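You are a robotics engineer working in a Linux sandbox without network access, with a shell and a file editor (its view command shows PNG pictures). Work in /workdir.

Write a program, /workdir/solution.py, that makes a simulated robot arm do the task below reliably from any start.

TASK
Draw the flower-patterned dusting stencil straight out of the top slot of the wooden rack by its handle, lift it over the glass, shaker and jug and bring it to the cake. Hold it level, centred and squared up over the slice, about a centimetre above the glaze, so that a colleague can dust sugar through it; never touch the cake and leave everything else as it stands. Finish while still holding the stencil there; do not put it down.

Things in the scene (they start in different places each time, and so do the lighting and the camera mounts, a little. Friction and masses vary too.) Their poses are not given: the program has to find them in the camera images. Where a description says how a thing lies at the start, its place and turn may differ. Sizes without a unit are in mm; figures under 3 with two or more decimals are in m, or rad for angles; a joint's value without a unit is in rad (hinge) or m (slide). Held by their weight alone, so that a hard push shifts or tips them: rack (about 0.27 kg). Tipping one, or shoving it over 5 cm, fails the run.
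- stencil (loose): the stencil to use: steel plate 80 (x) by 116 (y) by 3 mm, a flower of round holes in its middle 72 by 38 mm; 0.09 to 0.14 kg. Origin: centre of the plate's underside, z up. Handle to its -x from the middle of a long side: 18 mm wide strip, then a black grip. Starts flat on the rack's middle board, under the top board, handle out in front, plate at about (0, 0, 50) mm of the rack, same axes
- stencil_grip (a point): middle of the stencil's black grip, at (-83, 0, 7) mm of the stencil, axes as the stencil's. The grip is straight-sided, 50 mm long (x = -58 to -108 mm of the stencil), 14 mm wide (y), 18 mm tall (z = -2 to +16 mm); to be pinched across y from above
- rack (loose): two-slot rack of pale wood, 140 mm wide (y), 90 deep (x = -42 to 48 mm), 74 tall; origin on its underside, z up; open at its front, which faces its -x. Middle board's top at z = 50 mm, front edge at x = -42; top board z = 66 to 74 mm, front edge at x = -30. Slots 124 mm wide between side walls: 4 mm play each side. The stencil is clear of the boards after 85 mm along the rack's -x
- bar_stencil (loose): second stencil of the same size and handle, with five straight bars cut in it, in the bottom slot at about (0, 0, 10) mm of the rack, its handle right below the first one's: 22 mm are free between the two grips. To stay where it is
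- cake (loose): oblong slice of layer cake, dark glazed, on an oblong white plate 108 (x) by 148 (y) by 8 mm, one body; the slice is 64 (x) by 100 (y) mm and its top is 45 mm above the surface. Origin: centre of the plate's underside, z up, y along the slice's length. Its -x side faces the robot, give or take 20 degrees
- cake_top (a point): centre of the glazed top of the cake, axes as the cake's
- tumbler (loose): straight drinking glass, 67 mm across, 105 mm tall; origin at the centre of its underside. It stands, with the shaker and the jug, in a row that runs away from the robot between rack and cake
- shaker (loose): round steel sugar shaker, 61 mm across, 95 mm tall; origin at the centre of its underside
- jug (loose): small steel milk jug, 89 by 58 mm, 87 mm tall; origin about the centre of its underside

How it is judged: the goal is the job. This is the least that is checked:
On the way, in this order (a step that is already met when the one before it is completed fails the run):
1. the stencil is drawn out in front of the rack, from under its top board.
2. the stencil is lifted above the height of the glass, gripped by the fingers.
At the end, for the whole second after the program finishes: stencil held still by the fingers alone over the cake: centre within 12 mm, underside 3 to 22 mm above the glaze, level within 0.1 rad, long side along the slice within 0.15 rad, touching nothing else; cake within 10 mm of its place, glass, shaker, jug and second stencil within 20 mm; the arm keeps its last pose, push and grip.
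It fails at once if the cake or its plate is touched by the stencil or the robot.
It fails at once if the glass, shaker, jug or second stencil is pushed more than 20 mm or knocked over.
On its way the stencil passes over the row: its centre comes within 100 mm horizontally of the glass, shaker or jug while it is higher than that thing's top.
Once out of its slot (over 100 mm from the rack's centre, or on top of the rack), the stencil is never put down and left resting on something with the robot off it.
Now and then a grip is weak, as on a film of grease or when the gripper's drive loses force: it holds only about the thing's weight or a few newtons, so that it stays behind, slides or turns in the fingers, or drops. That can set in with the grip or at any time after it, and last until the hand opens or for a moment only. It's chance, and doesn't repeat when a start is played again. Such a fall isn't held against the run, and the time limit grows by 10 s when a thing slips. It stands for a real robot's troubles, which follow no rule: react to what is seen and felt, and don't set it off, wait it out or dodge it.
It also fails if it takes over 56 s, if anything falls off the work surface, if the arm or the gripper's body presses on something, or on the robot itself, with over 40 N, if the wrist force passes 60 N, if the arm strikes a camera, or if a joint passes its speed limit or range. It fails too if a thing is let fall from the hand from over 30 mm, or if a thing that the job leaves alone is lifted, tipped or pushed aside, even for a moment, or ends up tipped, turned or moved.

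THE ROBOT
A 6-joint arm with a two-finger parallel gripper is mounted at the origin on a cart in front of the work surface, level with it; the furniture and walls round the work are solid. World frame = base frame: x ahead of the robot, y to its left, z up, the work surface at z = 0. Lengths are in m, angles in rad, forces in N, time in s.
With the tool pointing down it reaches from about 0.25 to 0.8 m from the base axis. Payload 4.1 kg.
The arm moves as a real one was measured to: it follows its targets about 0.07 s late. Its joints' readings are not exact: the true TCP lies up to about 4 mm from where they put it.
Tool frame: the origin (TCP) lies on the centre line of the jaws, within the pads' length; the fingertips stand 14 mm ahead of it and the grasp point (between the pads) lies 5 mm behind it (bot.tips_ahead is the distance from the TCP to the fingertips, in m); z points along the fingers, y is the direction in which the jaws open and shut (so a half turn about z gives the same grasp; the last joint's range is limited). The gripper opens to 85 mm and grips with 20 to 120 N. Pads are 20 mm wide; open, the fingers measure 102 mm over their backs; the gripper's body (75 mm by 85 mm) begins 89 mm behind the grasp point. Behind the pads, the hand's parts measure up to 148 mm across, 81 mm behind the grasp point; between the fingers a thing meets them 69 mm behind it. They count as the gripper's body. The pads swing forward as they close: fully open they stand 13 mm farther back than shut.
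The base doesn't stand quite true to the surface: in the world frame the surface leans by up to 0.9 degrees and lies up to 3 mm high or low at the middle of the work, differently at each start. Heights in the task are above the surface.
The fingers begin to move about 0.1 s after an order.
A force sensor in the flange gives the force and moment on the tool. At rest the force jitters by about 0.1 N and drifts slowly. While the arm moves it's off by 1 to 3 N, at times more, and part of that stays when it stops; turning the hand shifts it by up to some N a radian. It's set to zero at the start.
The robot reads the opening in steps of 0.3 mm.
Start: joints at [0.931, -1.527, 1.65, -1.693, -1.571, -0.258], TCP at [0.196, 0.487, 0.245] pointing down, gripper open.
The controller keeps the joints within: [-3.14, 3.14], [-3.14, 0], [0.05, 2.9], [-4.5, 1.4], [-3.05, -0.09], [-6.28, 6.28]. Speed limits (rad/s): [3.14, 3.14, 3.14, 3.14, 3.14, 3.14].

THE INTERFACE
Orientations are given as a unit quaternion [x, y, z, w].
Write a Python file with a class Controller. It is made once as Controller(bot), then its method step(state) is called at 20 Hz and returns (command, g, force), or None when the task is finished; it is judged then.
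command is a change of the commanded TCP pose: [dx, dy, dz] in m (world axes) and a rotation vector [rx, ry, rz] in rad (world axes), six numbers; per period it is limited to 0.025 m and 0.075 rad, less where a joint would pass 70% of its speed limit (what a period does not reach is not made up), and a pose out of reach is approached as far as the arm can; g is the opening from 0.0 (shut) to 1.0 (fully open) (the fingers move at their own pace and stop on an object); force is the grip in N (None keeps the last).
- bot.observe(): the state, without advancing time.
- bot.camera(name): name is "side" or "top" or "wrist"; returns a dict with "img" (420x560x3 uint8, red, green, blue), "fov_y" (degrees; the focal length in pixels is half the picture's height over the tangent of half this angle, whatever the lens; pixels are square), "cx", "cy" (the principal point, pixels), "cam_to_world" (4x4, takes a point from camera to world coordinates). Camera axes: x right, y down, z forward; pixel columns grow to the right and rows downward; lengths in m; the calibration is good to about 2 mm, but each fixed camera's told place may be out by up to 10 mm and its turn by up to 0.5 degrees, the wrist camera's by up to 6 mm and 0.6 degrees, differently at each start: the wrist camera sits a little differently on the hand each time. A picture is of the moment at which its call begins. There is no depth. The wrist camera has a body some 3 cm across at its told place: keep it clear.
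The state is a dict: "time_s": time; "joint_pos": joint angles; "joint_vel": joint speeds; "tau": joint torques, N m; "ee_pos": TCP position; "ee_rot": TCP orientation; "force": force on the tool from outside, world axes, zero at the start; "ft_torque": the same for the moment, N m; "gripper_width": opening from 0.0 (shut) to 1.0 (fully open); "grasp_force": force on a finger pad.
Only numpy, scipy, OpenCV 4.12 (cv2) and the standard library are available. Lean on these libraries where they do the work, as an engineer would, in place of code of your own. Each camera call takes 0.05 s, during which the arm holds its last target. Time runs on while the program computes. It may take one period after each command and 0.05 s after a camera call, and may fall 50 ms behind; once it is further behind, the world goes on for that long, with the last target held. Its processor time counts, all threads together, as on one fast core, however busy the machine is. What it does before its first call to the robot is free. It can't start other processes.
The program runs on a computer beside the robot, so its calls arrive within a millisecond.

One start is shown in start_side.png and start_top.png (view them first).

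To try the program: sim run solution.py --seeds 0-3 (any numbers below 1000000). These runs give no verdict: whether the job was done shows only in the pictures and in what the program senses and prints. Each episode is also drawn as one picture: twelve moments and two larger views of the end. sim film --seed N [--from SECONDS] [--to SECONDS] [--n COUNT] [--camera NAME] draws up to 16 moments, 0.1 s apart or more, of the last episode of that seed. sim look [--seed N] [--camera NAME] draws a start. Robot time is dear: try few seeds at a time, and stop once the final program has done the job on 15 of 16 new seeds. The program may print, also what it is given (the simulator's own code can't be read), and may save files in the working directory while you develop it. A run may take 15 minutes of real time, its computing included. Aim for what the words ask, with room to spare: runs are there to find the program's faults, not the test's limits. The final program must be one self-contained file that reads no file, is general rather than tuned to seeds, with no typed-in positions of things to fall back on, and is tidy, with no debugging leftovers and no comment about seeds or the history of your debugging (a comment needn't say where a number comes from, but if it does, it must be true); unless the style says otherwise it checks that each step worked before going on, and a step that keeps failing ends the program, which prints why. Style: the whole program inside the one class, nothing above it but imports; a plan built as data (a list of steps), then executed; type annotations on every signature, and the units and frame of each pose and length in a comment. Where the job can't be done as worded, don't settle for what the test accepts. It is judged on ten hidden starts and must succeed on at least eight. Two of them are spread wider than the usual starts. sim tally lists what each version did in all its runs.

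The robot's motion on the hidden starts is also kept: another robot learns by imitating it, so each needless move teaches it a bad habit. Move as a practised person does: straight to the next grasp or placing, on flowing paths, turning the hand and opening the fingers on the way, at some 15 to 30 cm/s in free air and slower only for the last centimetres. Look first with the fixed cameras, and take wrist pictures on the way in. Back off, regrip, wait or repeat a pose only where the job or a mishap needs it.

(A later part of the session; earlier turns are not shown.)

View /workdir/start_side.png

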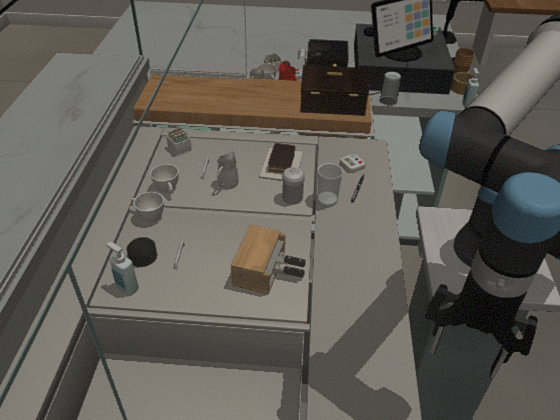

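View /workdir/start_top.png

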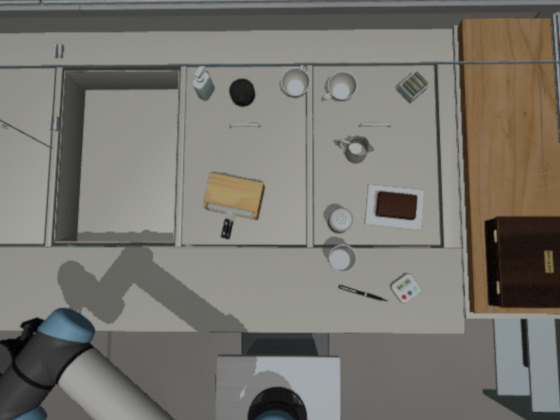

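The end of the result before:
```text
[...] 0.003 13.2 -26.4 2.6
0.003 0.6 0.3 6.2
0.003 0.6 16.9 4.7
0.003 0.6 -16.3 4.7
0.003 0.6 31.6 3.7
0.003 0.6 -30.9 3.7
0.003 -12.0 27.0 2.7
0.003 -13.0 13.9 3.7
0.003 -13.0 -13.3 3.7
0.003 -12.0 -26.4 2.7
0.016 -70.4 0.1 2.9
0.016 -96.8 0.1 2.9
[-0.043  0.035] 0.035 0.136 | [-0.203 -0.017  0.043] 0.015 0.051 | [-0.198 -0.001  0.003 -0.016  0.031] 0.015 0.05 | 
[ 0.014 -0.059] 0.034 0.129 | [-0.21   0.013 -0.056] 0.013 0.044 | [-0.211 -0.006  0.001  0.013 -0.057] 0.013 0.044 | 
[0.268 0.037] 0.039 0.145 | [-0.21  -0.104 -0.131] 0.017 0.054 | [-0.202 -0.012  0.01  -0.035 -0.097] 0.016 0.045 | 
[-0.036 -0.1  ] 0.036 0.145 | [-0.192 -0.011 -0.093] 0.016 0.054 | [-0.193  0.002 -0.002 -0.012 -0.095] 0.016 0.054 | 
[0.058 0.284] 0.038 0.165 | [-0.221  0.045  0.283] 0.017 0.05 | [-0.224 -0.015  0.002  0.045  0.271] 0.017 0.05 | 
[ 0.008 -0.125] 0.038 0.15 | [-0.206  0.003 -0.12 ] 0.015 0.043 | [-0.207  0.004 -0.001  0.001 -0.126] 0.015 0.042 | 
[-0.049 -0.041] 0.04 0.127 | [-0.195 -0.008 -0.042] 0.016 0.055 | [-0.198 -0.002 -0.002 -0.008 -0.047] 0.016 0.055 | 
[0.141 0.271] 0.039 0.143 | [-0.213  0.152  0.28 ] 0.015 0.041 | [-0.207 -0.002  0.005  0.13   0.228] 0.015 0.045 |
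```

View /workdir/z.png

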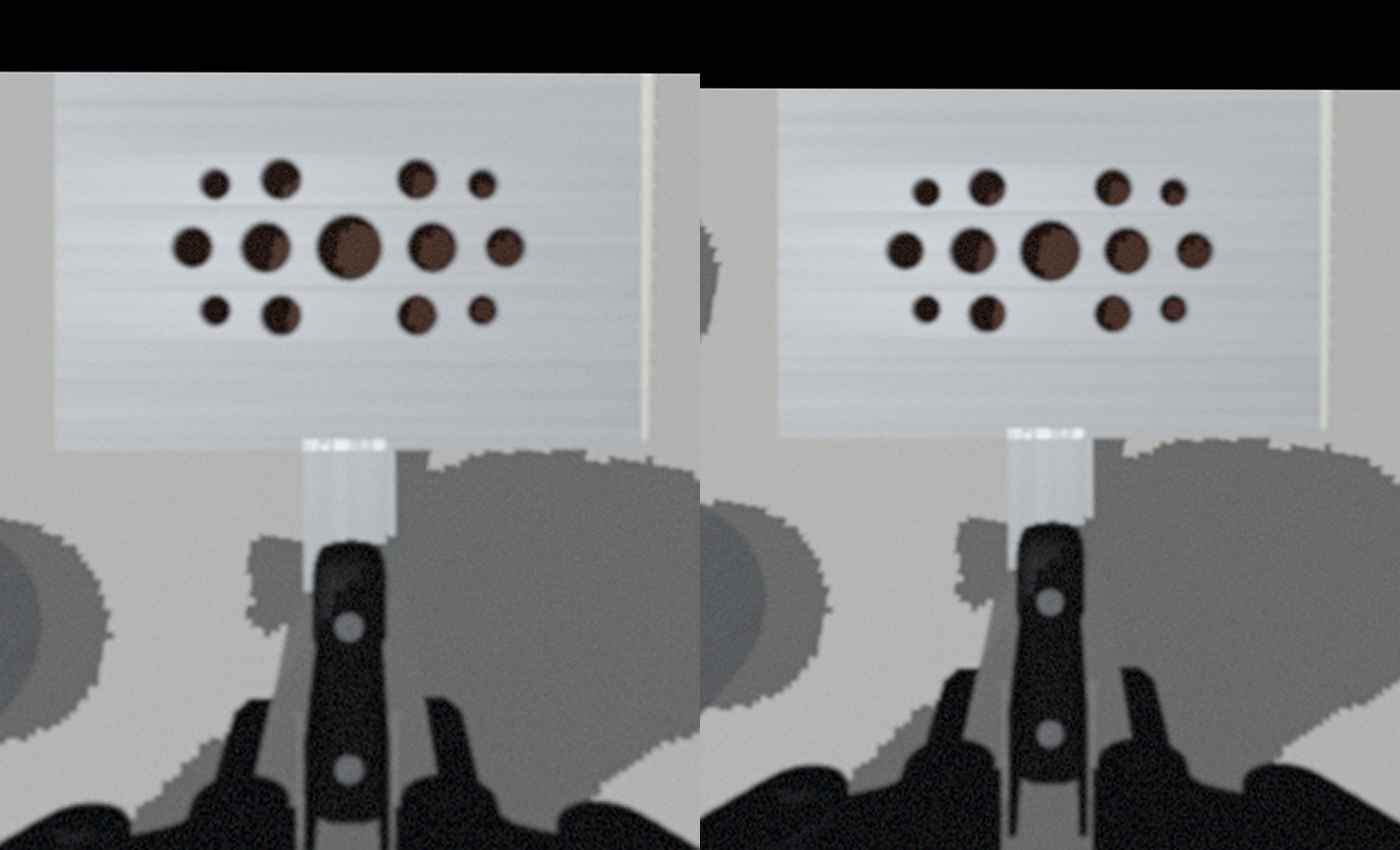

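```bash
cd /workdir; cat > solution.py <<'E'
import itertools
from collections import Counter, deque
from typing import Any, Callable, Iterator, NamedTuple, Optional, Sequence

import cv2
import numpy as np
from scipy.spatial.transform import Rotation


class Controller:
    """Draws the flower stencil out of its rack and holds it level just above the cake.

    Lengths are in m, angles in rad, forces in N and times in s, unless marked otherwise.
    A pose is a 4x4 matrix; its "coordinates" are [x, y, z, yaw, pitch, roll] (intrinsic ZYX).
    Frames:
      world       the robot's base frame
      hand        at the TCP: the tool frame turned over, z up and x towards the wrist camera
      grip        the middle of the stencil's black grip, with the stencil's axes
      rack, cake  as in the task: on the underside, z up
    """

    class Step(NamedTuple):
        name: str
        action: Callable[[], Iterator[None]]  # yields once for each control period

    class Setback(Exception):
        """A failed check. Its arguments are the remedy's name and the reason."""

    class Stroke(NamedTuple):
        """One smooth move. Strokes that overlap in time add up, which rounds the corners."""
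        start: float       # s, motion clock
        duration: float    # s
        rise: float        # s spent speeding up
        fall: float        # s spent slowing down
        delta: np.ndarray  # change of the hand's world coordinates
        bow: np.ndarray    # departure from the straight line at halfway, likewise

    class View(NamedTuple):
        image: np.ndarray       # smoothed RGB
        camera: np.ndarray      # the camera's pose, world frame
        projection: np.ndarray  # 3x4, from world points to pixels
        hand: np.ndarray        # the hand's pose at that moment, world frame

    class Fit(NamedTuple):
        pose: np.ndarray  # world frame
        points: int       # model points that lie on an edge in the pictures
        share: float      # those, as a share of the model points in sight

    PERIOD = 0.05        # s
    MAX_TRIES = 4        # failures of one step that end the program

    STROKE = 0.085       # m, full opening of the jaws
    READY_GAP = 0.042    # m, opening on the way to the grip
    GRIP_FORCE = 80.0    # N
    PIVOT_FORCE = 20.0   # N, light enough for the surface to turn the stencil in the fingers
    BUMP_FORCE = 15.0    # N, upward force that stops a descent
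    PAD_CENTRE = 0.005   # m, hand z of the grasp point
    TIP_MARGIN = 0.003   # m, least height of the fingertips above the surface
    HAND_INERTIA = 0.205  # N m of pitching moment for each m/s^2 along the hand's x
    MOMENT_ALARM = 0.04  # N m, change of that moment which calls for a look at the stencil

    PLATE = np.array([0.083, 0.0, -0.007])  # m, grip frame: centre of the plate's underside
    PLATE_HALF = (0.040, 0.058)             # m, half sizes of the plate along x and y
    SLOT_HEIGHT = 0.050  # m, rack z of the middle board's top
    SLOT_LIFT = 0.006    # m, how far the stencil is raised off that board while it is drawn
    SLOT_CLEAR = 0.085   # m along the rack's -x, after which it is clear of the boards
    DRAW = 0.110         # m along the rack's -x, how far it is drawn
    ROW_HEIGHT = 0.105   # m above the surface, the tallest thing in the row
    CARRY_HEIGHT = 0.190  # m above the surface, of the TCP or the stencil in free travel
    CAKE_HEIGHT = 0.045  # m above the surface
    DUSTING_GAP = 0.011  # m, from the glaze to the stencil's underside
    MAX_TILT = 0.6       # rad, most that the hand leans to level a stencil that has turned

    AREA = (0.25, -0.60, 0.62, 1.15)  # m, world: least x, least y, x size, y size of the search
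    REACH = (0.32, 0.76)              # m from the base axis, where things are within reach

    # RGB weights of a signal that is higher inside an edge than outside it
    WOOD, STEEL, DARK, BRIGHT, ANY = (1, 0, -1), (-1, 0, 1), (0, -1, 0), (0, 1, 0), (0, 0, 0)
    # An edge shows always, or when the side wall at it faces away from or towards the camera
    ALWAYS, RIM, FOOT = 0, 1, -1
    # mm, stencil frame: x, y and radius of the flower's holes in one quadrant
    HOLES = ((0, 0, 6.4), (0, 16.5, 4.9), (0, 31, 3.9), (13.5, 13.5, 3.9), (12.5, 26.5, 2.9))

    # ------------------------------------------------------------------ plan and execution

    def __init__(self, bot: Any) -> None:
        self.bot = bot
        self._build_models()

        step = self.Step
        deliver = [step("lift", self._lift), step("carry", self._carry), step("hold", self._hold)]
        take = [step("grip", self._grip), step("draw", self._draw), *deliver]
        self.plan = [step("survey", self._survey), step("reach", self._reach), *take]
        # What takes the place of the rest of the plan after each kind of setback
        self.remedies = {
            "survey": self.plan,
            "reach": [step("back off", self._back_off), *self.plan[1:]],
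            "regrip": [step("slide back", self._slide_back), *take],
            "deliver": deliver,
            "reseat": [step("lay flat", self._lay_flat), *take],
            "fetch": [step("find", self._find), step("fetch", self._fetch), *take],
            "assess": [step("assess", self._assess), *deliver],
        }

        self.state = bot.observe()
        self.clock = 0.0                                   # s, runs only with the commands
        self.aim = self._coordinates(self._hand())         # world, where the strokes end
        self.commanded = self.aim.copy()                   # world, the last target sent
        self.strokes: list[Controller.Stroke] = []
        self.gap = self.STROKE                             # m, opening ordered
        self.squeeze = self.GRIP_FORCE                     # N, grip ordered

        self.mount = np.eye(4)             # wrist camera's pose, hand frame
        self.rack = np.eye(4)              # world frame
        self.cake = np.eye(4)              # world frame
        self.row = np.zeros((0, 2))        # m, world x and y of glass, shaker and jug
        self.clutter = np.zeros((1, 1))    # map of AREA: 1 where the surface is not plain
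        self.stencil = np.eye(4)           # grip frame in the world, where last seen lying
        self.held = np.eye(4)              # grip frame in the hand frame
        self.cake_seen = False             # measured from the wrist
        self.row_crossed = False

        self.track: deque = deque(maxlen=3)    # time, TCP position (world)
        self.moments: deque = deque(maxlen=3)  # N m about the hand's y, inertia taken out
        self.usual_moment = 0.0                # N m, the same with the stencil held as believed
        self.program = self._execute()

    def step(self, state: dict) -> Optional[tuple[np.ndarray, float, float]]:
        self._sense(state)
        try:
            next(self.program)
        except StopIteration:
            return None
        self.clock += self.PERIOD
        change = self._target(self.clock) - self.commanded
        change /= max(1.0, np.linalg.norm(change[:3]) / 0.024, np.abs(change[3:]).sum() / 0.07)
        before, after = self._poses([self.commanded, self.commanded + change])
        self.commanded = self.commanded + change
        turn = Rotation.from_matrix(after[:3, :3] @ before[:3, :3].T).as_rotvec()
        return np.r_[change[:3], turn], self.gap / self.STROKE, self.squeeze

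    def _execute(self) -> Iterator[None]:
        todo, failures = deque(self.plan), Counter()
        while todo:
            step = todo.popleft()
            try:
                yield from step.action()
            except self.Setback as setback:
                remedy, reason = setback.args
                failures[step.name] += 1
                self._brake()
                if failures[step.name] >= self.MAX_TRIES:
                    print(f"Giving up: step '{step.name}' keeps failing: {reason}.")
                    yield from self._finish()
                    return
                print(f"Step '{step.name}': {reason}; next: {self.remedies[remedy][0].name}.")
                todo = deque(self.remedies[remedy])
        print("Holding the stencil over the cake.")

    # ------------------------------------------------------------------ the steps

    def _survey(self) -> Iterator[None]:
        """Finds the things from overhead and calibrates the wrist camera on the open fingers."""
        self._calibrate_wrist()
        top = self._view(self.bot.camera("top"))
        self._find_rack_and_cake(top)
        self._find_row(top)
        yield

    def _reach(self) -> Iterator[None]:
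        """Swings over the grip and comes down round it, correcting from the wrist on the way."""
        self.gap = self.READY_GAP
        rough = self.rack
        self.stencil = self._in_slot(0.0, 0.0)
        self._move(self._at_height(self._grasp_pose(), self.CARRY_HEIGHT + 0.01), 0.28, 0.4, 0.6)
        yield from self._finish(early=0.45)
        self._move(self._grasp_pose(), 0.16, 0.5, 0.8)
        for height, doubt in ((0.175, 0.030), (0.115, 0.003)):  # m: of the TCP, of the rack's place
            while self._height() > height:
                yield
            view = self._look()
            self._locate_rack(view, doubt)
            self._locate_in_slot(view, 0.004)
            self._move(self._grasp_pose(), 0.1, 0.22, 0.22)
        # The overhead camera is out by about as much at the cake and the row as at the rack.
        shift = self.rack[:3, 3] - rough[:3, 3]
        self.cake[:3, 3] += shift
        self.row += shift[:2]
        yield from self._descend("reach")

    def _grip(self) -> Iterator[None]:
        self.gap, self.squeeze = 0.0, self.GRIP_FORCE
        deadline = self.clock + 0.8
        yield from self._finish()
        while self.state["grasp_force"] < 0.8 * self.GRIP_FORCE and self.clock < deadline:
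            yield
        if not self._has_grip():
            raise self.Setback("fetch", "the fingers did not close on the grip")
        self.held = np.linalg.inv(self._hand()) @ self.stencil
        if abs(self._coordinates(self.held)[4]) > 0.1 or not self._within_rack(self.stencil):
            self._locate_in_hand(self._look())

    def _draw(self) -> Iterator[None]:
        """Eases the stencil off its board and draws it straight out along the rack."""
        if not self._within_rack(self._hand() @ self.held):
            return
        self._move(self._hand_for(self._in_slot(self._drawn(), self.SLOT_LIFT)), 0.05, 0.15, 0.15)
        yield from self._finish(early=0.15)
        self._move(self._hand_for(self._in_slot(self.DRAW, self.SLOT_LIFT)), 0.13, 0.4, 0.35)
        while self._drawn() < 0.025 and self._time_left() > 0:
            yield
        self._check_hold(self._look())
        yield from self._finish(early=0.25, watch=True)
        if self._drawn() < self.SLOT_CLEAR:
            raise self.Setback("regrip", "the stencil has not come clear of the boards")

    def _lift(self) -> Iterator[None]:
        """Raises the stencil, level, until it is above everything in the row."""
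        grip = self._coordinates(self._poses(self.aim)[0] @ self.held)
        grip[4:] = 0.0
        goal = self._at_height(self._poses(grip)[0], self.CARRY_HEIGHT)
        self._move(self._hand_for(goal), 0.22, 0.35, 0.45)
        yield from self._finish(early=0.45, watch=True)
        while self._plate()[2] - self.rack[2, 3] < self.ROW_HEIGHT + 0.015:
            if self._time_left() < -0.3:
                raise self.Setback("assess", "the stencil has not risen above the row")
            yield from self._watch()

    def _carry(self) -> Iterator[None]:
        """Crosses the row to the cake, measuring the cake while it shows beside the stencil."""
        goal = self._hand_for(self._over_cake(self.CARRY_HEIGHT - self.CAKE_HEIGHT))
        self._move(goal, 0.25, 0.45, 0.65, self._choose_bow(goal))
        views = []
        distances = [] if self.cake_seen else [0.195, 0.150]  # m from the cake, one picture each
        while self._time_left() > 0.35:
            yield from self._watch()
            plate = self._plate()[:2]
            self.row_crossed |= bool(np.linalg.norm(self.row - plate, axis=1).min() < 0.075)
            ahead, aside = (self.cake[:2, 3] - plate) @ self._hand()[:2, :2]
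            if distances and 0.11 < abs(aside) < distances[0] and abs(ahead) < 0.11:
                distances.pop(0)
                views.append(self._look())
                self._check_hold(views[-1])
                if not distances and self._locate_cake(views):
                    goal = self._over_cake(self.CARRY_HEIGHT - self.CAKE_HEIGHT)
                    self._move(self._hand_for(goal), 0.1, 0.3, 0.3)
        if not self.cake_seen:
            raise self.Setback("deliver", "the wrist camera did not make out the cake")
        if not self.row_crossed:
            raise self.Setback("deliver", "the stencil did not pass over the row")

    def _hold(self) -> Iterator[None]:
        """Lowers the stencil to its place and confirms that it is there."""
        self._move(self._hand_for(self._over_cake(self.DUSTING_GAP)), 0.16, 0.4, 0.85)
        yield from self._finish(early=-0.2, watch=True)
        view = self._look()
        self._check_hold(view)
        wanted = self._over_cake(self.DUSTING_GAP)
        error = np.linalg.norm(self._plate() - self._transform(wanted, self.PLATE))
        if error > 0.004:
            raise self.Setback("deliver", f"the stencil is {error * 1000:.0f} mm from its place")
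        if not self._glaze_shows(view):
            self.cake_seen = False
            raise self.Setback("deliver", "no glaze shows through the holes")

    # ------------------------------------------------------------------ the remedies

    def _back_off(self) -> Iterator[None]:
        self._move(self._at_height(self._poses(self.aim)[0], self.CARRY_HEIGHT + 0.01), 0.2)
        yield from self._finish(early=0.2)

    def _slide_back(self) -> Iterator[None]:
        """Returns the stencil to its board, opens the hand and lines it up with the grip again."""
        yield from self._finish(early=0.1)
        if self._has_grip():
            hand = self._poses(self.aim)[0]
            hand[:3, 3] += self._in_slot(0.0, 0.0)[:3, 3] - (hand @ self.held)[:3, 3]
            self._move(hand, 0.1, 0.25, 0.35)
            yield from self._finish()
        yield from self._open(self.READY_GAP)
        self._locate_in_slot(self._look(), 0.03)
        self._move(self._grasp_pose(), 0.1, 0.15, 0.15)
        yield from self._finish(early=0.1)

    def _assess(self) -> Iterator[None]:
        """Rises clear, sees how the stencil has come to rest in the fingers, and picks the cure."""
        if self._has_grip():
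            self._move(self._at_height(self._poses(self.aim)[0], self.ROW_HEIGHT + 0.15), 0.2)
        yield from self._finish()
        if not self._has_grip():
            raise self.Setback("fetch", "the stencil has dropped")
        self._locate_in_hand(self._look())
        pads = self._transform(np.linalg.inv(self.held), [0, 0, self.PAD_CENTRE])  # grip frame
        if (abs(self._coordinates(self.held)[4]) > self.MAX_TILT or abs(pads[0]) > 0.022
                or self.state["grasp_force"] < 0.5 * self.GRIP_FORCE):
            raise self.Setback("reseat", "the stencil hangs badly in the fingers")

    def _lay_flat(self) -> Iterator[None]:
        """Pivots the stencil flat on a free patch of the surface and loosens the fingers on it."""
        spot = self._free_spot()  # grip frame, lying flat
        edge = self.PLATE + [self.PLATE_HALF[0], 0, 0]  # grip frame: the plate's far edge
        hand = self._at_height(spot @ self._pose(x=0.05), self._height())
        self._move(hand @ self._pose(pitch=-self.MAX_TILT), 0.22)
        yield from self._finish()
        if not self._has_grip():
            raise self.Setback("fetch", "the stencil has dropped")
        self._locate_in_hand(self._look())
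        hand = self._poses(self.aim)[0]
        drop = self._transform(hand @ self.held, edge) - hand[:3, 3]  # world, TCP to that edge
        hand[:3, 3] = self._transform(spot, edge) - drop + [0, 0, 0.003]
        self.squeeze = self.PIVOT_FORCE
        self._move(hand, 0.16, 0.3, 0.5)
        yield from self._finish(early=0.15)
        # Back and down on an arc about the edge, which stays on the surface.
        self.stencil = spot
        end = self._grasp_pose()
        chord = end[:3, 3] - hand[:3, 3]
        bow = np.cross(spot[:3, 1], chord) * np.tan(np.arctan2(-drop[2], drop @ spot[:3, 0]) / 4) / 2
        self._move(end, 0.12, 0.35, 0.5, bow * np.sign(bow[2]))
        yield from self._finish()
        if not self._has_grip():
            raise self.Setback("fetch", "the stencil has dropped")
        view = self._look()
        self._locate_in_hand(view)
        self.stencil = view.hand @ self.held
        yield from self._open(0.022)

    def _find(self) -> Iterator[None]:
        """Looks for a stencil that has left the fingers, from above the place where it did."""
        yield from self._finish()
        x, y, _, yaw, _, _ = self.aim
        yield from self._open(self.READY_GAP)
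        self._move(self._at_height(self._pose(x, y, yaw=yaw), 0.24), 0.22)
        yield from self._finish(early=0.1)
        for back in (0.0, 0.12, 0.24):  # m along the hand's -x
            if back:
                self._move(self._at_height(self._pose(x, y, yaw=yaw) @ self._pose(x=-back), 0.3), 0.22)
                yield from self._finish(early=0.1)
            if self._locate_fallen(self._look()):
                return
        raise self.Setback("fetch", "the stencil is nowhere to be seen")

    def _fetch(self) -> Iterator[None]:
        """Comes down round the grip of a stencil that lies wherever it fell."""
        self._move(self._at_height(self._grasp_pose(), self.ROW_HEIGHT + 0.05), 0.22)
        yield from self._finish()
        if not self._locate_fallen(self._look()):
            raise self.Setback("fetch", "the stencil is not where it was seen")
        above = self._at_height(self._grasp_pose(), self._height())
        self._move(above, 0.1, 0.2, 0.2)
        self._move(self._grasp_pose(), 0.14, 0.4, 0.7)
        yield from self._descend("fetch")

    # ------------------------------------------------------------------ watching the grip

    def _sense(self, state: dict) -> None:
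        """Takes in a state and works out the moment with which the load pitches the hand."""
        self.state = state
        self.track.append((state["time_s"], np.array(state["ee_pos"])))
        times, places = map(np.array, zip(*self.track))
        if len(times) == 3 and np.allclose(np.diff(times), self.PERIOD, atol=0.012):
            speeds = np.diff(places, axis=0) / np.diff(times)[:, None]
            acceleration = (speeds[1] - speeds[0]) / self.PERIOD
            forward, left = self._hand()[:3, :2].T
            self.moments.append(left @ state["ft_torque"] - self.HAND_INERTIA * forward @ acceleration)

    def _has_grip(self) -> bool:
        return 0.005 < self.state["gripper_width"] * self.STROKE < 0.017

    def _watch(self) -> Iterator[None]:
        """Lets one period pass, and looks at the stencil if its load on the hand has changed."""
        yield
        change = np.mean(self.moments) - self.usual_moment
        self.usual_moment += 0.05 * change  # follows the sensor's drift
        if abs(change) > self.MOMENT_ALARM or self.state["grasp_force"] < 0.5 * self.GRIP_FORCE:
            self._check_hold(self._look())

    def _check_hold(self, view: View) -> None:
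        """Raises a setback unless the stencil still sits in the fingers as it did."""
        believed = view.hand @ self.held
        remedy = "regrip" if self._within_rack(believed) and self._drawn() < 0.06 else "assess"
        if not self._has_grip():
            raise self.Setback(remedy, "the stencil has left the fingers")
        fit = self._fit_held(view, believed)
        moved = np.linalg.norm(self._transform(fit.pose, self.PLATE) - self._transform(believed, self.PLATE))
        if fit.points < 25 or moved > 0.003:
            if remedy == "regrip":
                self._locate_in_hand(view)
            raise self.Setback(remedy, "the stencil has slipped in the fingers")
        if self.state["grasp_force"] < 0.5 * self.GRIP_FORCE:
            raise self.Setback(remedy, "the grip has lost its force")
        if not self._within_rack(believed):
            self.held = np.linalg.inv(view.hand) @ fit.pose
        self.usual_moment = float(np.mean(self.moments))

    # ------------------------------------------------------------------ places

    def _hand(self) -> np.ndarray:
        """The hand's pose as the joints read it, world frame."""
        pose = np.eye(4)
        pose[:3, :3] = Rotation.from_quat(self.state["ee_rot"]).as_matrix() * [1, -1, -1]
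        pose[:3, 3] = self.state["ee_pos"]
        return pose

    def _height(self) -> float:
        """The TCP's height above the surface, m."""
        return self.state["ee_pos"][2] - self.rack[2, 3]

    def _at_height(self, pose: np.ndarray, height: float) -> np.ndarray:
        """A world pose moved straight up or down to a height (m) above the surface."""
        return self._pose(z=self.rack[2, 3] + height - pose[2, 3]) @ pose

    def _plate(self) -> np.ndarray:
        """The centre of the held plate's underside, m, world frame."""
        return self._transform(self._hand() @ self.held, self.PLATE)

    def _drawn(self) -> float:
        """How far the held stencil is out of its place along the rack's -x, m."""
        return -self._transform(np.linalg.inv(self.rack), self._plate())[0]

    def _within_rack(self, grip: np.ndarray) -> bool:
        """Whether a stencil with this grip frame (world) reaches into the top slot."""
        x, y, z = self._transform(np.linalg.inv(self.rack) @ grip, self.PLATE)
        return -self.SLOT_CLEAR < x < 0.02 and abs(y) < 0.02 and 0.035 < z < 0.07

    def _in_slot(self, drawn: float, raised: float) -> np.ndarray:
        """The grip frame (world) of a stencil drawn out and raised off its board by so many m."""
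        return self.rack @ self._pose(*([-drawn, 0, self.SLOT_HEIGHT + raised] - self.PLATE))

    def _over_cake(self, gap: float) -> np.ndarray:
        """The grip frame (world) of a stencil squared up a gap (m) above the glaze."""
        return self.cake @ self._pose(*([0, 0, self.CAKE_HEIGHT + gap] - self.PLATE))

    def _hand_for(self, grip: np.ndarray) -> np.ndarray:
        """The hand pose that puts the held stencil's grip frame at a pose; both world frame."""
        return grip @ np.linalg.inv(self.held)

    def _grasp_pose(self) -> np.ndarray:
        """The upright hand pose (world) with the pads round the lying stencil's grip."""
        x, y, z, yaw, _, _ = self._coordinates(self.stencil)
        lowest = self.rack[2, 3] + self.bot.tips_ahead + self.TIP_MARGIN
        return self._pose(x, y, max(z - self.PAD_CENTRE, lowest), yaw)

    def _choose_bow(self, goal: np.ndarray) -> np.ndarray:
        """The bow (m, world) of the shortest carry that passes over the row and shows the cake."""
        offsets = np.arange(-0.18, 0.181, 0.015)
        bows = np.array(list(itertools.product(offsets, offsets)))
        s = np.linspace(0, 1, 40)[:, None]
        hands = self._poses(self.aim + s * (self._coordinates(goal) - self.aim))
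        paths = self._transform(hands @ self.held, self.PLATE)[:, :2] + 4 * s * (1 - s) * bows[:, None]
        legs = np.linalg.norm(np.diff(paths, axis=1), axis=2)
        cost = legs.sum(axis=1) + 0.3 * np.linalg.norm(bows, axis=1)
        cost += 10 * np.maximum(np.linalg.norm(paths, axis=2).max(axis=1) - self.REACH[1], 0)
        if not self.row_crossed:
            nearest = np.linalg.norm(paths[:, :, None] - self.row, axis=3).min(axis=(1, 2))
            cost += 20 * np.maximum(nearest - 0.045, 0)
        if not self.cake_seen:
            ahead, aside = np.einsum("bsi,sij->jbs", self.cake[:2, 3] - paths, hands[:, :2, :2])
            miss = np.hypot(np.maximum(np.abs(ahead + 0.015) - 0.045, 0), np.abs(aside) - 0.17)
            cost += 10 * np.maximum(miss.min(axis=1) - 0.008, 0)
        return np.r_[bows[cost.argmin()], 0.0]

    def _free_spot(self) -> np.ndarray:
        """The grip frame (world) of the stencil lying on the nearest patch with room round it."""
        cell = 0.005  # m
        x, y = self._cells(self.clutter.shape, cell)
        taken = (np.hypot(x, y) > self.REACH[1]) | (x < self.AREA[0] + 0.03)
        discs = [(self.cake[:2, 3], 0.10), (self.rack[:2, 3], 0.09), *((p, 0.06) for p in self.row),
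                 (self._in_slot(0.0, 0.0)[:2, 3], 0.035)]
        for (cx, cy), radius in discs:
            taken |= np.hypot(x - cx, y - cy) < radius
        footprint = self._rectangle(cell, 0.0, (-0.045, 0.145, 0.075))
        cost = cv2.filter2D((100 * taken + self.clutter).astype(np.float32), -1, footprint / footprint.sum())
        cost = 5 * cost + np.hypot(x - self.aim[0], y - self.aim[1]) + 100 * (np.hypot(x, y) < self.REACH[0])
        best = np.unravel_index(cost.argmin(), cost.shape)
        return self._pose(x[best], y[best], self.rack[2, 3] - self.PLATE[2])

    # ------------------------------------------------------------------ motion

    def _move(self, hand: np.ndarray, speed: float, rise: float = 0.35, fall: float = 0.45,
              bow: Sequence[float] = (0.0, 0.0, 0.0)) -> None:
        """Starts a stroke to a hand pose (world) at a speed in m/s, bowed by a world vector (m)."""
        goal = self._coordinates(hand)
        delta, bow = goal - self.aim, np.r_[bow, 0, 0, 0]
        s = np.linspace(0.15, 0.85, 8)[:, None]
        length = np.linalg.norm((delta + 4 * (1 - 2 * s) * bow)[:, :3], axis=1).max()
        cruise = max(length / speed, np.abs(delta[3:]).sum() / 1.0)  # turns at up to 1 rad/s
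        duration = max(cruise + (rise + fall) / 2, rise + fall)
        self.strokes.append(self.Stroke(self.clock, duration, rise, fall, delta, bow))
        self.aim = goal

    def _target(self, time: float) -> np.ndarray:
        """The hand's world coordinates at a time of the motion clock."""
        def ramp(t: float, span: float) -> float:
            return (t - span / np.pi * np.sin(np.pi * t / span)) / 2 if t < span else t - span / 2

        target = self.aim.copy()
        for start, duration, rise, fall, delta, bow in self.strokes:
            t, whole = np.clip(time - start, 0, duration), duration - (rise + fall) / 2
            s = ramp(t, rise) / whole if t < duration - fall else 1 - ramp(duration - t, fall) / whole
            target += 4 * s * (1 - s) * bow - (1 - s) * delta
        return target

    def _brake(self) -> None:
        """Replaces all strokes by a short stop."""
        span = 0.15  # s
        delta = (self._target(self.clock) - self._target(self.clock - 0.01)) / 0.01 * span / 2
        self.strokes = [self.Stroke(self.clock, span, 0.0, span, delta, np.zeros(6))]
        self.aim = self.commanded + delta

    def _time_left(self) -> float:
        return max((s.start + s.duration for s in self.strokes), default=0.0) - self.clock

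    def _finish(self, early: float = 0.0, watch: bool = False) -> Iterator[None]:
        """Runs until so many s before the strokes end."""
        while self._time_left() > early + 1e-6:
            if watch:
                yield from self._watch()
            else:
                yield

    def _descend(self, remedy: str) -> Iterator[None]:
        """Runs a descent almost to its end, unless the open fingers meet something."""
        free = self.state["force"][2]
        while self._time_left() > 0.12:
            yield
            if self.state["force"][2] - free > self.BUMP_FORCE:
                raise self.Setback(remedy, "the fingers met something on the way down")

    def _open(self, gap: float) -> Iterator[None]:
        """Opens the jaws to a gap, m."""
        self.gap = gap
        deadline = self.clock + 0.8
        while self.state["gripper_width"] * self.STROKE < 0.8 * gap and self.clock < deadline:
            yield

    # ------------------------------------------------------------------ overhead search

    def _find_rack_and_cake(self, top: View) -> None:
        cell = 0.004  # m
        red, _, blue = self._plan_view(top, 0.074, cell).transpose(2, 0, 1)
        warmth = (red - blue) / (red + blue + 10)
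        wood = np.clip((warmth - np.median(warmth) - 0.03) / 0.08, 0, 1) * (red > 0.6 * np.median(red))
        self.rack = self._best_rectangle(wood, cell, (-0.030, 0.048, 0.070), "rack")
        red, green, _ = self._plan_view(top, self.CAKE_HEIGHT, cell).transpose(2, 0, 1)
        redness = (red - green) / (red + green + 10)
        glaze = (np.clip((0.85 - green / np.median(green)) / 0.25, 0, 1)
                 * np.clip((redness - np.median(redness)) / 0.04, 0, 1))
        self.cake = self._best_rectangle(glaze, cell, (-0.032, 0.032, 0.050), "cake")

    def _best_rectangle(self, mask: np.ndarray, cell: float, size: tuple[float, float, float],
                        name: str) -> np.ndarray:
        """The world pose of the rectangle that is most filled by a map and least surrounded."""
        border = np.array([-0.016, 0.016, 0.016])  # m
        found = []
        for yaw in np.radians(np.arange(-60, 61, 5)):
            inside = self._rectangle(cell, yaw, size)
            around = self._rectangle(cell, yaw, size + border) - inside
            scores = cv2.filter2D(mask.astype(np.float32), -1, inside / inside.sum() - around / around.sum())
            _, score, _, (column, row) = cv2.minMaxLoc(scores)
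            found.append((score, self.AREA[0] + row * cell, self.AREA[1] + column * cell, yaw))
        score, x, y, yaw = max(found)
        if score < 0.5:
            raise self.Setback("survey", f"the overhead camera does not show the {name}")
        return self._pose(x, y, yaw=yaw)

    def _find_row(self, top: View) -> None:
        """Finds glass, shaker and jug as the roundest things between the rack and the cake."""
        cell = 0.0025  # m
        shade = np.log(self._plan_view(top, 0.095, cell).mean(axis=2) + 10)
        slope = (cv2.Sobel(shade, -1, 0, 1) + 1j * cv2.Sobel(shade, -1, 1, 0)) / 8
        direction = slope ** 2 / (np.abs(slope) ** 2 + 0.012 ** 2)  # alike for rise and fall
        u, v = np.mgrid[-15:16, -15:16] * cell
        ring = (np.hypot(u, v) > 0.018) & (np.hypot(u, v) < 0.037)
        radial = ring * np.exp(2j * np.arctan2(v, u)) / ring.sum()
        roundness = (cv2.filter2D(direction.real.copy(), -1, radial.real.copy())
                     + cv2.filter2D(direction.imag.copy(), -1, radial.imag.copy()))
        x, y = self._cells(shade.shape, cell)
        low, high = sorted((self.rack[1, 3], self.cake[1, 3]))
        roundness *= (y > low) & (y < high) & (np.hypot(x, y) < self.REACH[1])
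        # Unlike a shadow, a thing has a spot that is brighter than its surroundings.
        spot = cv2.getStructuringElement(cv2.MORPH_ELLIPSE, (13, 13))
        roundness *= cv2.dilate(shade, spot) > cv2.blur(shade, (61, 61))
        for pose in (self.rack, self.cake, self._in_slot(0.0, 0.0)):
            roundness *= np.hypot(x - pose[0, 3], y - pose[1, 3]) > 0.07
        row = []
        while len(row) < 3 and roundness.max() > 0.33:
            best = np.unravel_index(roundness.argmax(), roundness.shape)
            row.append((x[best], y[best]))
            roundness *= np.hypot(x - x[best], y - y[best]) > 0.07
        if not row:
            raise self.Setback("survey", "the overhead camera does not show the row")
        self.row = np.array(row)
        surface = self._plan_view(top, 0.0, 0.005).astype(np.uint8)
        self.clutter = cv2.absdiff(surface, cv2.medianBlur(surface, 21)).max(axis=2) > 25

    def _plan_view(self, view: View, height: float, cell: float) -> np.ndarray:
        """A picture laid on AREA at a world z (m); rows run along x, columns along y."""
        x, y, x_size, y_size = self.AREA
        to_pixels = view.projection @ [[0, cell, x], [cell, 0, y], [0, 0, height], [0, 0, 1]]
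        return cv2.warpPerspective(view.image, to_pixels, (int(y_size / cell), int(x_size / cell)),
                                   flags=cv2.INTER_LINEAR | cv2.WARP_INVERSE_MAP)

    def _cells(self, shape: tuple[int, int], cell: float) -> tuple[np.ndarray, np.ndarray]:
        """World x and y (m) of each cell of a map of AREA."""
        rows, columns = np.indices(shape)
        return self.AREA[0] + rows * cell, self.AREA[1] + columns * cell

    @staticmethod
    def _rectangle(cell: float, yaw: float, size: Sequence[float]) -> np.ndarray:
        """A filter kernel of a turned rectangle; size is its least x, greatest x and half y, m."""
        back, front, half = size
        cells = int(np.hypot(max(-back, front), half) / cell) + 1 if front > 0.1 else 28
        x, y = np.mgrid[-cells:cells + 1, -cells:cells + 1] * cell
        u, v = np.cos(yaw) * x + np.sin(yaw) * y, np.cos(yaw) * y - np.sin(yaw) * x
        depth = np.minimum(np.minimum(u - back, front - u), half - np.abs(v))
        return np.clip(depth / cell + 0.5, 0, 1).astype(np.float32)

    # ------------------------------------------------------------------ wrist measurements

    def _calibrate_wrist(self) -> None:
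        """Corrects the wrist camera's told mount so that the open pads show where they are."""
        hand = self._hand()
        view = self._view(self.bot.camera("wrist"))
        shifts = np.arange(-0.009, 0.0091, 0.001)
        start = self._search([view], self.pad_edges, hand @ self._grid(shifts, shifts, shifts[5::4]), 2)
        fit = self._refine([(view, self.pad_edges)], start, hand, [0.004] * 3 + [0.005] * 3)
        if fit.share < 0.6:
            raise self.Setback("survey", "the wrist camera does not show the fingers")
        self.mount = np.linalg.inv(fit.pose) @ view.camera

    def _locate_rack(self, view: View, doubt: float) -> None:
        """Measures the rack from its top board, searching a distance (m) round its believed place."""
        shifts = np.arange(-doubt, doubt + 1e-4, 0.003)
        start = self._search([view], self._in_sight(view, self.rack, self.rack_edges),
                             self.rack @ self._grid(shifts, shifts, [0], [-0.04, 0, 0.04]), 3)
        fit = self._refine([(view, self.rack_edges)], start, self.rack, [0.02, 0.02, 0.01, 0.05, 0.003, 0.003])
        if fit.points < 25 or fit.share < 0.7:
            raise self.Setback("reach", "the wrist camera does not make out the rack")
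        self.rack = fit.pose

    def _locate_in_slot(self, view: View, doubt: float) -> None:
        """Measures the stencil lying on its board, up to a distance (m) out of its place."""
        home = self._in_slot(0.0, 0.0)
        poses = home @ self._grid(np.arange(-doubt, 0.0041, 0.001), [-0.002, 0, 0.002])
        start = self._search([view], self.slot_edges, poses, 2)
        fit = self._refine([(view, self.slot_edges)], start, start, [0.003, 0.002, 1e-4, 0.02, 1e-4, 1e-4], (3, 2))
        if fit.share < 0.4:
            raise self.Setback("fetch", "the stencil is not seen in its slot")
        self.stencil = fit.pose

    def _fit_held(self, view: View, start: np.ndarray) -> Fit:
        """Refines a held stencil's grip frame (world); flat pads let it slide and pitch only."""
        edges = self.stencil_edges
        if self._within_rack(start):
            edges = self._not_behind(view, start, edges, self.rack @ self._pose(0.02, 0, 0.074), (0.052, 0.08))
        return self._refine([(view, edges)], start, start, [0.004, 0.001, 0.003, 0.005, 0.08, 0.002], (4, 3, 2))

    def _locate_in_hand(self, view: View) -> None:
        """Searches all the ways in which the stencil may have slid and turned between the pads."""
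        fits = []
        slides = np.arange(-0.024, 0.0331, 0.003)
        for pitch in np.arange(-0.4, 2.3, 0.12):
            poses = (view.hand @ self._pose(z=self.PAD_CENTRE) @ self._grid([0], [0], [0], [0], pitch + np.array([-0.04, 0, 0.04]))[:, None]
                     @ self._grid(slides, [0], np.arange(-0.012, 0.0061, 0.003)))
            fits.append(self._fit_held(view, self._search([view], self.stencil_edges[::2], poses.reshape(-1, 4, 4), 3)))
        fit = max(fits, key=self._points)
        if fit.points < 25:
            raise self.Setback("assess", "the stencil is not made out in the fingers")
        self.held = np.linalg.inv(view.hand) @ fit.pose
        self.usual_moment = float(np.mean(self.moments))

    @staticmethod
    def _points(fit: Fit) -> int:
        return fit.points

    def _locate_fallen(self, view: View) -> bool:
        return False

    def _locate_cake(self, views: list[View]) -> bool:
        """Measures the cake from the parts of slice and plate that show beside the stencil."""
        sights = []
        for view in views:
            cover = view.hand @ self.held @ self._pose(*self.PLATE)
            edges = self._not_behind(view, self.cake, self.cake_edges, cover, np.add(self.PLATE_HALF, 0.005))
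            sights.append((view, self._in_sight(view, self.cake, edges)))
        shifts = np.arange(-0.018, 0.0181, 0.003)
        poses = self.cake @ self._grid(shifts, shifts, [0], [-0.05, 0, 0.05])
        scores = sum(self._support(view, edges[edges[:, 9:12].any(axis=1)], poses, 2.5) for view, edges in sights)
        fit = self._refine(sights, poses[np.argmax(scores)], self.cake, [0.01, 0.01, 0.004, 0.05, 0.002, 0.002])
        self.cake_seen = fit.points >= 35 and fit.share > 0.5
        if self.cake_seen:
            self.cake = fit.pose
        return self.cake_seen

    def _glaze_shows(self, view: View) -> bool:
        """Whether the holes of the held stencil look darker than the steel beside them."""
        grip = view.hand @ self.held
        holes, steel = (self._sample(view, self._project(view, grip, self.holes + [x, 0, 0])[None])[0, :, 1]
                        for x in (0.0, 0.007))
        return np.median(holes) < 0.85 * np.max(steel)

    # ------------------------------------------------------------------ edge models

    def _build_models(self) -> None:
        """Each model has a row for each edge point: place (m), tangent, outward normal, RGB weights
        and the kind of edge. The sizes below are in mm; rounded edges show a little inside them."""
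        self.pad_edges = np.vstack([  # hand frame, jaws fully open
            self._line(a, b, outward, self.DARK, 10)
            for y in (-43.3, 43.3)
            for a, b, outward in (((-8.7, y, -1), (6.7, y, -1), (0, 0, -1)),
                                  ((-10.7, y, 2), (-10.7, y, 29), (-1, 0, 0)),
                                  ((10.7, y, 5), (10.7, y, 29), (1, 0, 0)))])
        self.rack_edges = self._outline(-29.6, 47.6, 69.5, 74, self.WOOD, 16, self.RIM)  # rack frame
        self.cake_edges = np.vstack([  # cake frame
            self._outline(-31.6, 31.6, 49.5, 42, self.DARK, 16, self.RIM),
            self._outline(-31.6, 31.6, 49.5, 8, self.DARK, 16, self.FOOT),
            self._outline(-53.2, 53.2, 73.2, 7, self.ANY, 16, self.RIM)])

        # Stencil frame at first, then moved to the grip frame
        holes = sorted({(sx * x, sy * y, r) for x, y, r in self.HOLES for sx in (-1, 1) for sy in (-1, 1)})
        grip = np.vstack([
            *(self._line((-104, y, 12), (-62, y, 12), (0, np.sign(y), 0), self.DARK, 10) for y in (-7, 7)),
            self._line((-108, -3, 14), (-108, 3, 14), (-1, 0, 0), self.DARK, 3)])
        rivets = np.vstack([self._circle((x, 0, 16), 2.9, self.BRIGHT) for x in (-70, -96)])
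        self.slot_edges = np.vstack([
            grip, rivets,
            *(self._line((-39, 58 * s, 3), (-36, 58 * s, 3), (0, s, 0), self.STEEL, 3) for s in (-1, 1))])
        plate = self._outline(-40, 40, 58, 3, self.ANY, 16, self.ALWAYS)
        self.stencil_edges = np.vstack([
            rivets, plate[(plate[:, 0] > -0.0399) | (np.abs(plate[:, 1]) > 0.012)],
            self._line((-58, -3, 14), (-58, 3, 14), (1, 0, 0), self.DARK, 4),
            *(self._circle((x, y, 2), r, self.ANY) for x, y, r in holes)])
        self.slot_edges[:, :3] += self.PLATE
        self.stencil_edges[:, :3] += self.PLATE
        self.holes = np.array(holes) * [0.001, 0.001, 0] + self.PLATE  # m, grip frame

    @staticmethod
    def _line(a: Sequence[float], b: Sequence[float], outward: Sequence[float], tone: Sequence[float],
              count: int, kind: int = ALWAYS) -> np.ndarray:
        """Edge points from a to b (mm, model frame)."""
        tangent = np.subtract(b, a) / np.linalg.norm(np.subtract(b, a))
        return np.c_[np.linspace(a, b, count) / 1000, np.tile([*tangent, *outward, *tone, kind], (count, 1))]

    def _outline(self, back: float, front: float, half: float, z: float, tone: Sequence[float],
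                 count: int, kind: int) -> np.ndarray:
        """Edge points round a level rectangle (mm, model frame), leaving out its corners."""
        return np.vstack([
            *(self._line((x, 5 - half, z), (x, half - 5, z), (s, 0, 0), tone, count, kind)
              for x, s in ((back, -1), (front, 1))),
            *(self._line((back + 5, s * half, z), (front - 5, s * half, z), (0, s, 0), tone, count, kind)
              for s in (-1, 1))])

    def _circle(self, centre: Sequence[float], radius: float, tone: Sequence[float]) -> np.ndarray:
        """Edge points round a level circle (mm, model frame)."""
        angles = np.linspace(0, 2 * np.pi, 8, endpoint=False)
        outward = np.c_[np.cos(angles), np.sin(angles), np.zeros(8)]
        return np.c_[(centre + radius * outward) / 1000, np.cross([0, 0, 1], outward), outward,
                     np.tile([*tone, self.ALWAYS], (8, 1))]

    # ------------------------------------------------------------------ fitting models to pictures

    def _view(self, picture: dict, camera: Optional[np.ndarray] = None) -> View:
        """Prepares a picture; camera is a better pose (world) than the one told."""
        camera = np.array(picture["cam_to_world"]) if camera is None else camera
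        focal = picture["img"].shape[0] / 2 / np.tan(np.radians(picture["fov_y"]) / 2)
        lens = np.array([[focal, 0, picture["cx"]], [0, focal, picture["cy"]], [0, 0, 1]])
        image = cv2.GaussianBlur(picture["img"].astype(np.float32), (0, 0), 0.8)
        return self.View(image, camera, lens @ np.linalg.inv(camera)[:3], self._hand())

    def _look(self) -> View:
        """Takes a wrist picture."""
        self.state = self.bot.observe()
        view = self._view(self.bot.camera("wrist"), self._hand() @ self.mount)
        self._sense(self.bot.observe())
        return view

    @staticmethod
    def _project(view: View, poses: np.ndarray, points: np.ndarray) -> np.ndarray:
        """Pixels of model points (m) for one world pose of the model or a stack of them."""
        matrices = view.projection @ poses
        rays = points @ np.swapaxes(matrices[..., :3], -1, -2) + matrices[..., None, :, 3]
        return rays[..., :2] / np.maximum(rays[..., 2:], 1e-3)

    def _project_edges(self, view: View, poses: np.ndarray, edges: np.ndarray) -> tuple[np.ndarray, np.ndarray]:
        """Pixels of edge points, and their outward unit normals in the picture."""
        pixels = self._project(view, poses, edges[:, :3])
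        along, out = (self._project(view, poses, edges[:, :3] + 0.001 * edges[:, k:k + 3]) - pixels for k in (3, 6))
        normals = along[..., ::-1] * [1, -1] / (np.linalg.norm(along, axis=-1, keepdims=True) + 1e-9)
        return pixels, normals * np.where((normals * out).sum(axis=-1, keepdims=True) < 0, -1, 1)

    @staticmethod
    def _sample(view: View, pixels: np.ndarray) -> np.ndarray:
        return cv2.remap(view.image, pixels.astype(np.float32), None, cv2.INTER_LINEAR,
                         borderMode=cv2.BORDER_REPLICATE)

    @staticmethod
    def _contrast(difference: np.ndarray, tones: np.ndarray) -> np.ndarray:
        """The strength of edges from their inside's RGB less their outside's."""
        return np.where(tones.any(axis=-1), (difference * tones).sum(axis=-1), np.abs(difference).max(axis=-1))

    def _in_sight(self, view: View, pose: np.ndarray, edges: np.ndarray) -> np.ndarray:
        """The edge points that are in the picture and on the model's silhouette."""
        pixels = self._project(view, pose, edges[:, :3])
        to_eye = (np.linalg.inv(pose) @ view.camera)[:3, 3] - edges[:, :3]
        facing = (to_eye * edges[:, 6:9]).sum(axis=1) / np.linalg.norm(to_eye, axis=1)
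        framed = ((pixels > 4) & (pixels < np.array(view.image.shape[1::-1]) - 5)).all(axis=1)
        return edges[framed & np.select([edges[:, 12] == self.RIM, edges[:, 12] == self.FOOT],
                                        [facing < 0.02, facing > 0.15], True)]

    def _not_behind(self, view: View, pose: np.ndarray, edges: np.ndarray, cover: np.ndarray,
                    half: Sequence[float]) -> np.ndarray:
        """The edge points not hidden by a rectangle with a world pose and half sizes (m)."""
        eye = (np.linalg.inv(cover) @ view.camera)[:3, 3]
        rays = self._transform(np.linalg.inv(cover) @ pose, edges[:, :3]) - eye
        crossings = eye[:2] - rays[:, :2] * eye[2] / rays[:, 2:]
        return edges[(np.abs(crossings) > half).any(axis=1)]

    def _support(self, view: View, edges: np.ndarray, poses: np.ndarray, slack: float) -> np.ndarray:
        """For each world pose, how much edge there is within some pixels of the model's points."""
        if not len(edges):
            return np.zeros(len(poses))
        pixels, normals = self._project_edges(view, poses, edges)
        difference = self._sample(view, pixels - slack * normals) - self._sample(view, pixels + slack * normals)
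        return np.clip(self._contrast(difference, edges[:, 9:12]), 0, 30).sum(axis=1)

    def _search(self, views: list[View], edges: np.ndarray, poses: np.ndarray, slack: float) -> np.ndarray:
        return poses[np.argmax(sum(self._support(view, edges, poses, slack) for view in views))]

    def _match(self, view: View, pose: np.ndarray, edges: np.ndarray,
               reach: int) -> tuple[np.ndarray, np.ndarray, np.ndarray]:
        """Model points with an edge within reach (pixels), that edge's pixels, and its normals."""
        pixels, normals = self._project_edges(view, pose, edges)
        offsets = np.arange(-reach - 1, reach + 1.1, 0.5)
        colours = self._sample(view, pixels[:, None] + offsets[:, None] * normals[:, None])
        strength = self._contrast(colours[:, :-4] - colours[:, 4:], edges[:, None, 9:12])
        peak = strength[:, 1:-1].argmax(axis=1) + 1
        before, top, after = (strength[np.arange(len(edges)), peak + k] for k in (-1, 0, 1))
        found = (top > 5) & (top >= before) & (top >= after)
        offset = offsets[peak + 2] + 0.25 * (before - after) / np.minimum(before - 2 * top + after, -1e-6)
        return edges[found, :3], (pixels + offset[:, None] * normals)[found], normals[found]

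    def _refine(self, sights: list[tuple[View, np.ndarray]], start: np.ndarray, prior: np.ndarray,
                doubt: Sequence[float], reaches: Sequence[int] = (6, 3, 2)) -> Fit:
        """Fits a model's world pose to the edges in some views by reweighted least squares.

        doubt is the spread of the pose about the prior, as coordinates in the model's frame."""
        x = self._coordinates(np.linalg.inv(prior) @ start) / doubt
        nudges = np.vstack([np.zeros(6), 1e-3 * np.eye(6)])
        for reach in reaches:
            pose = prior @ self._poses(x * doubt)[0]
            shown = [(view, self._in_sight(view, pose, edges)) for view, edges in sights]
            matches = [(view, *self._match(view, pose, edges, reach)) for view, edges in shown if len(edges)]
            if not matches:
                return self.Fit(pose, 0, 0.0)
            for _ in range(3):
                poses = prior @ self._poses((x + nudges) * doubt)
                errors = np.hstack([((self._project(view, poses, points) - pixels) * normals).sum(axis=-1)
                                    for view, points, pixels, normals in matches])
                jacobian = (errors[1:] - errors[0]) / 1e-3
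                weighted = jacobian / (1 + (4 * errors[0] / reach) ** 2)
                x = x - np.linalg.solve(weighted @ jacobian.T + np.eye(6), weighted @ errors[0] + x)
        points = int((np.abs(errors[0]) < 1).sum())
        return self.Fit(prior @ self._poses(x * doubt)[0], points, points / sum(len(e) for _, e in shown))

    # ------------------------------------------------------------------ poses

    @staticmethod
    def _poses(coordinates: Sequence) -> np.ndarray:
        coordinates = np.atleast_2d(coordinates).astype(float)
        poses = np.tile(np.eye(4), (len(coordinates), 1, 1))
        poses[:, :3, :3] = Rotation.from_euler("ZYX", coordinates[:, 3:]).as_matrix()
        poses[:, :3, 3] = coordinates[:, :3]
        return poses

    def _pose(self, x: float = 0.0, y: float = 0.0, z: float = 0.0, yaw: float = 0.0,
              pitch: float = 0.0, roll: float = 0.0) -> np.ndarray:
        return self._poses([x, y, z, yaw, pitch, roll])[0]

    def _grid(self, *values: Sequence[float]) -> np.ndarray:
        """Poses for all combinations of values of the leading coordinates."""
        return self._poses(list(itertools.product(*values, *[[0.0]] * (6 - len(values)))))

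    @staticmethod
    def _coordinates(pose: np.ndarray) -> np.ndarray:
        return np.r_[pose[:3, 3], Rotation.from_matrix(pose[:3, :3]).as_euler("ZYX")]

    @staticmethod
    def _transform(pose: np.ndarray, points: Sequence) -> np.ndarray:
        """Points (m) of a pose's own frame in its parent frame."""
        return points @ np.swapaxes(pose[..., :3, :3], -1, -2) + pose[..., :3, 3]
E
cat > dev.py <<'E'
import pickle,time,os
exec(open('/workdir/solution.py').read())
Base=Controller
np.set_printoptions(suppress=True,precision=1,linewidth=200)
INJECT=None
class Rec:
    def __init__(s,bot): s.b=bot; s.tips_ahead=bot.tips_ahead; s.pics=[]
    def observe(s): return s.b.observe()
    def camera(s,n):
        o=s.b.observe(); c=s.b.camera(n); s.pics.append((n,o,c)); return c
def vec(T): return Base._coordinates(T)*[1e3,1e3,1e3,57.3,57.3,57.3]
class Controller(Base):
    def __init__(s,bot):
        s.log=[];s.ev=[];super().__init__(Rec(bot))
    def _refine(s,sights,*a,**k):
        f=super()._refine(sights,*a,**k); s.last=f; return f
    def _check_hold(s,v):
        b=v.hand@s.held; h=s.held.copy()
        f=s._fit_held(v,b); print(f"t={s.state['time_s']:.2f} pic{len(s.bot.pics)-1} hold",vec(np.linalg.inv(v.hand)@f.pose),f.points,'d',(s._transform(f.pose,s.PLATE)-s._transform(b,s.PLATE))*1e3,'dM %.3f'%(np.mean(s.moments)-s.usual_moment),'F %.0f'%s.state['grasp_force'])
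        s.ev.append(('hold',len(s.bot.pics)-1,h)); super()._check_hold(v)
    def _locate_in_hand(s,v):
        s.ev.append(('inhand',len(s.bot.pics)-1,s.held.copy()));t=time.process_time();super()._locate_in_hand(v); print(f"t={s.state['time_s']:.2f} pic{len(s.bot.pics)-1} inhand",vec(s.held),round(time.process_time()-t,2))
    def _locate_cake(s,vs):
        c=s.cake.copy(); s.ev.append(('cake',vs,c,s.held.copy())); r=super()._locate_cake(vs); print('cake',vec(s.last.pose),'d',(vec(s.last.pose)-vec(c))[:4],s.last[1],round(s.last[2],2)); return r
    def _locate_fallen(s,v):
        t=time.process_time();r=super()._locate_fallen(v); print(f"t={s.state['time_s']:.2f} pic{len(s.bot.pics)-1} fallen",r,vec(s.stencil),round(time.process_time()-t,2)); return r
    def _choose_bow(s,g):
        b=super()._choose_bow(g); print('rack',vec(s.rack)[:4],'row',len(s.row),'bow',b*1e3); return b
    def inject(s,out): return out
    def step(s,st):
        out=super().step(st); s.log.append((st,s.commanded.copy(),np.mean(s.moments) if s.moments else 0,s.usual_moment))
        if out is None or (st['time_s']>50 and not hasattr(s,'saved')) or (len(s.log)%40==0 and s.failed()):
            k=int(abs(s.bot.pics[1][2]['cam_to_world'][0,3])*1e5)
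            if st['time_s']>50: s.saved=1
            ev=[tuple([tuple(v) for v in x] if isinstance(x,list) else x for x in e) for e in s.ev]
            pickle.dump(dict(log=s.log,pics=s.bot.pics,ev=ev,mount=s.mount,rack=s.rack,cake=s.cake,held=s.held,row=s.row),open(f'/workdir/d/r{k}.pk','wb'))
            if out is None: print('file',k)
        return out and s.inject(out)
    def failed(s): return any(e[0]=='inhand' for e in s.ev) or s.state['time_s']>15
E
sim run dev.py --seeds 0-3 | grep -v drawn
```

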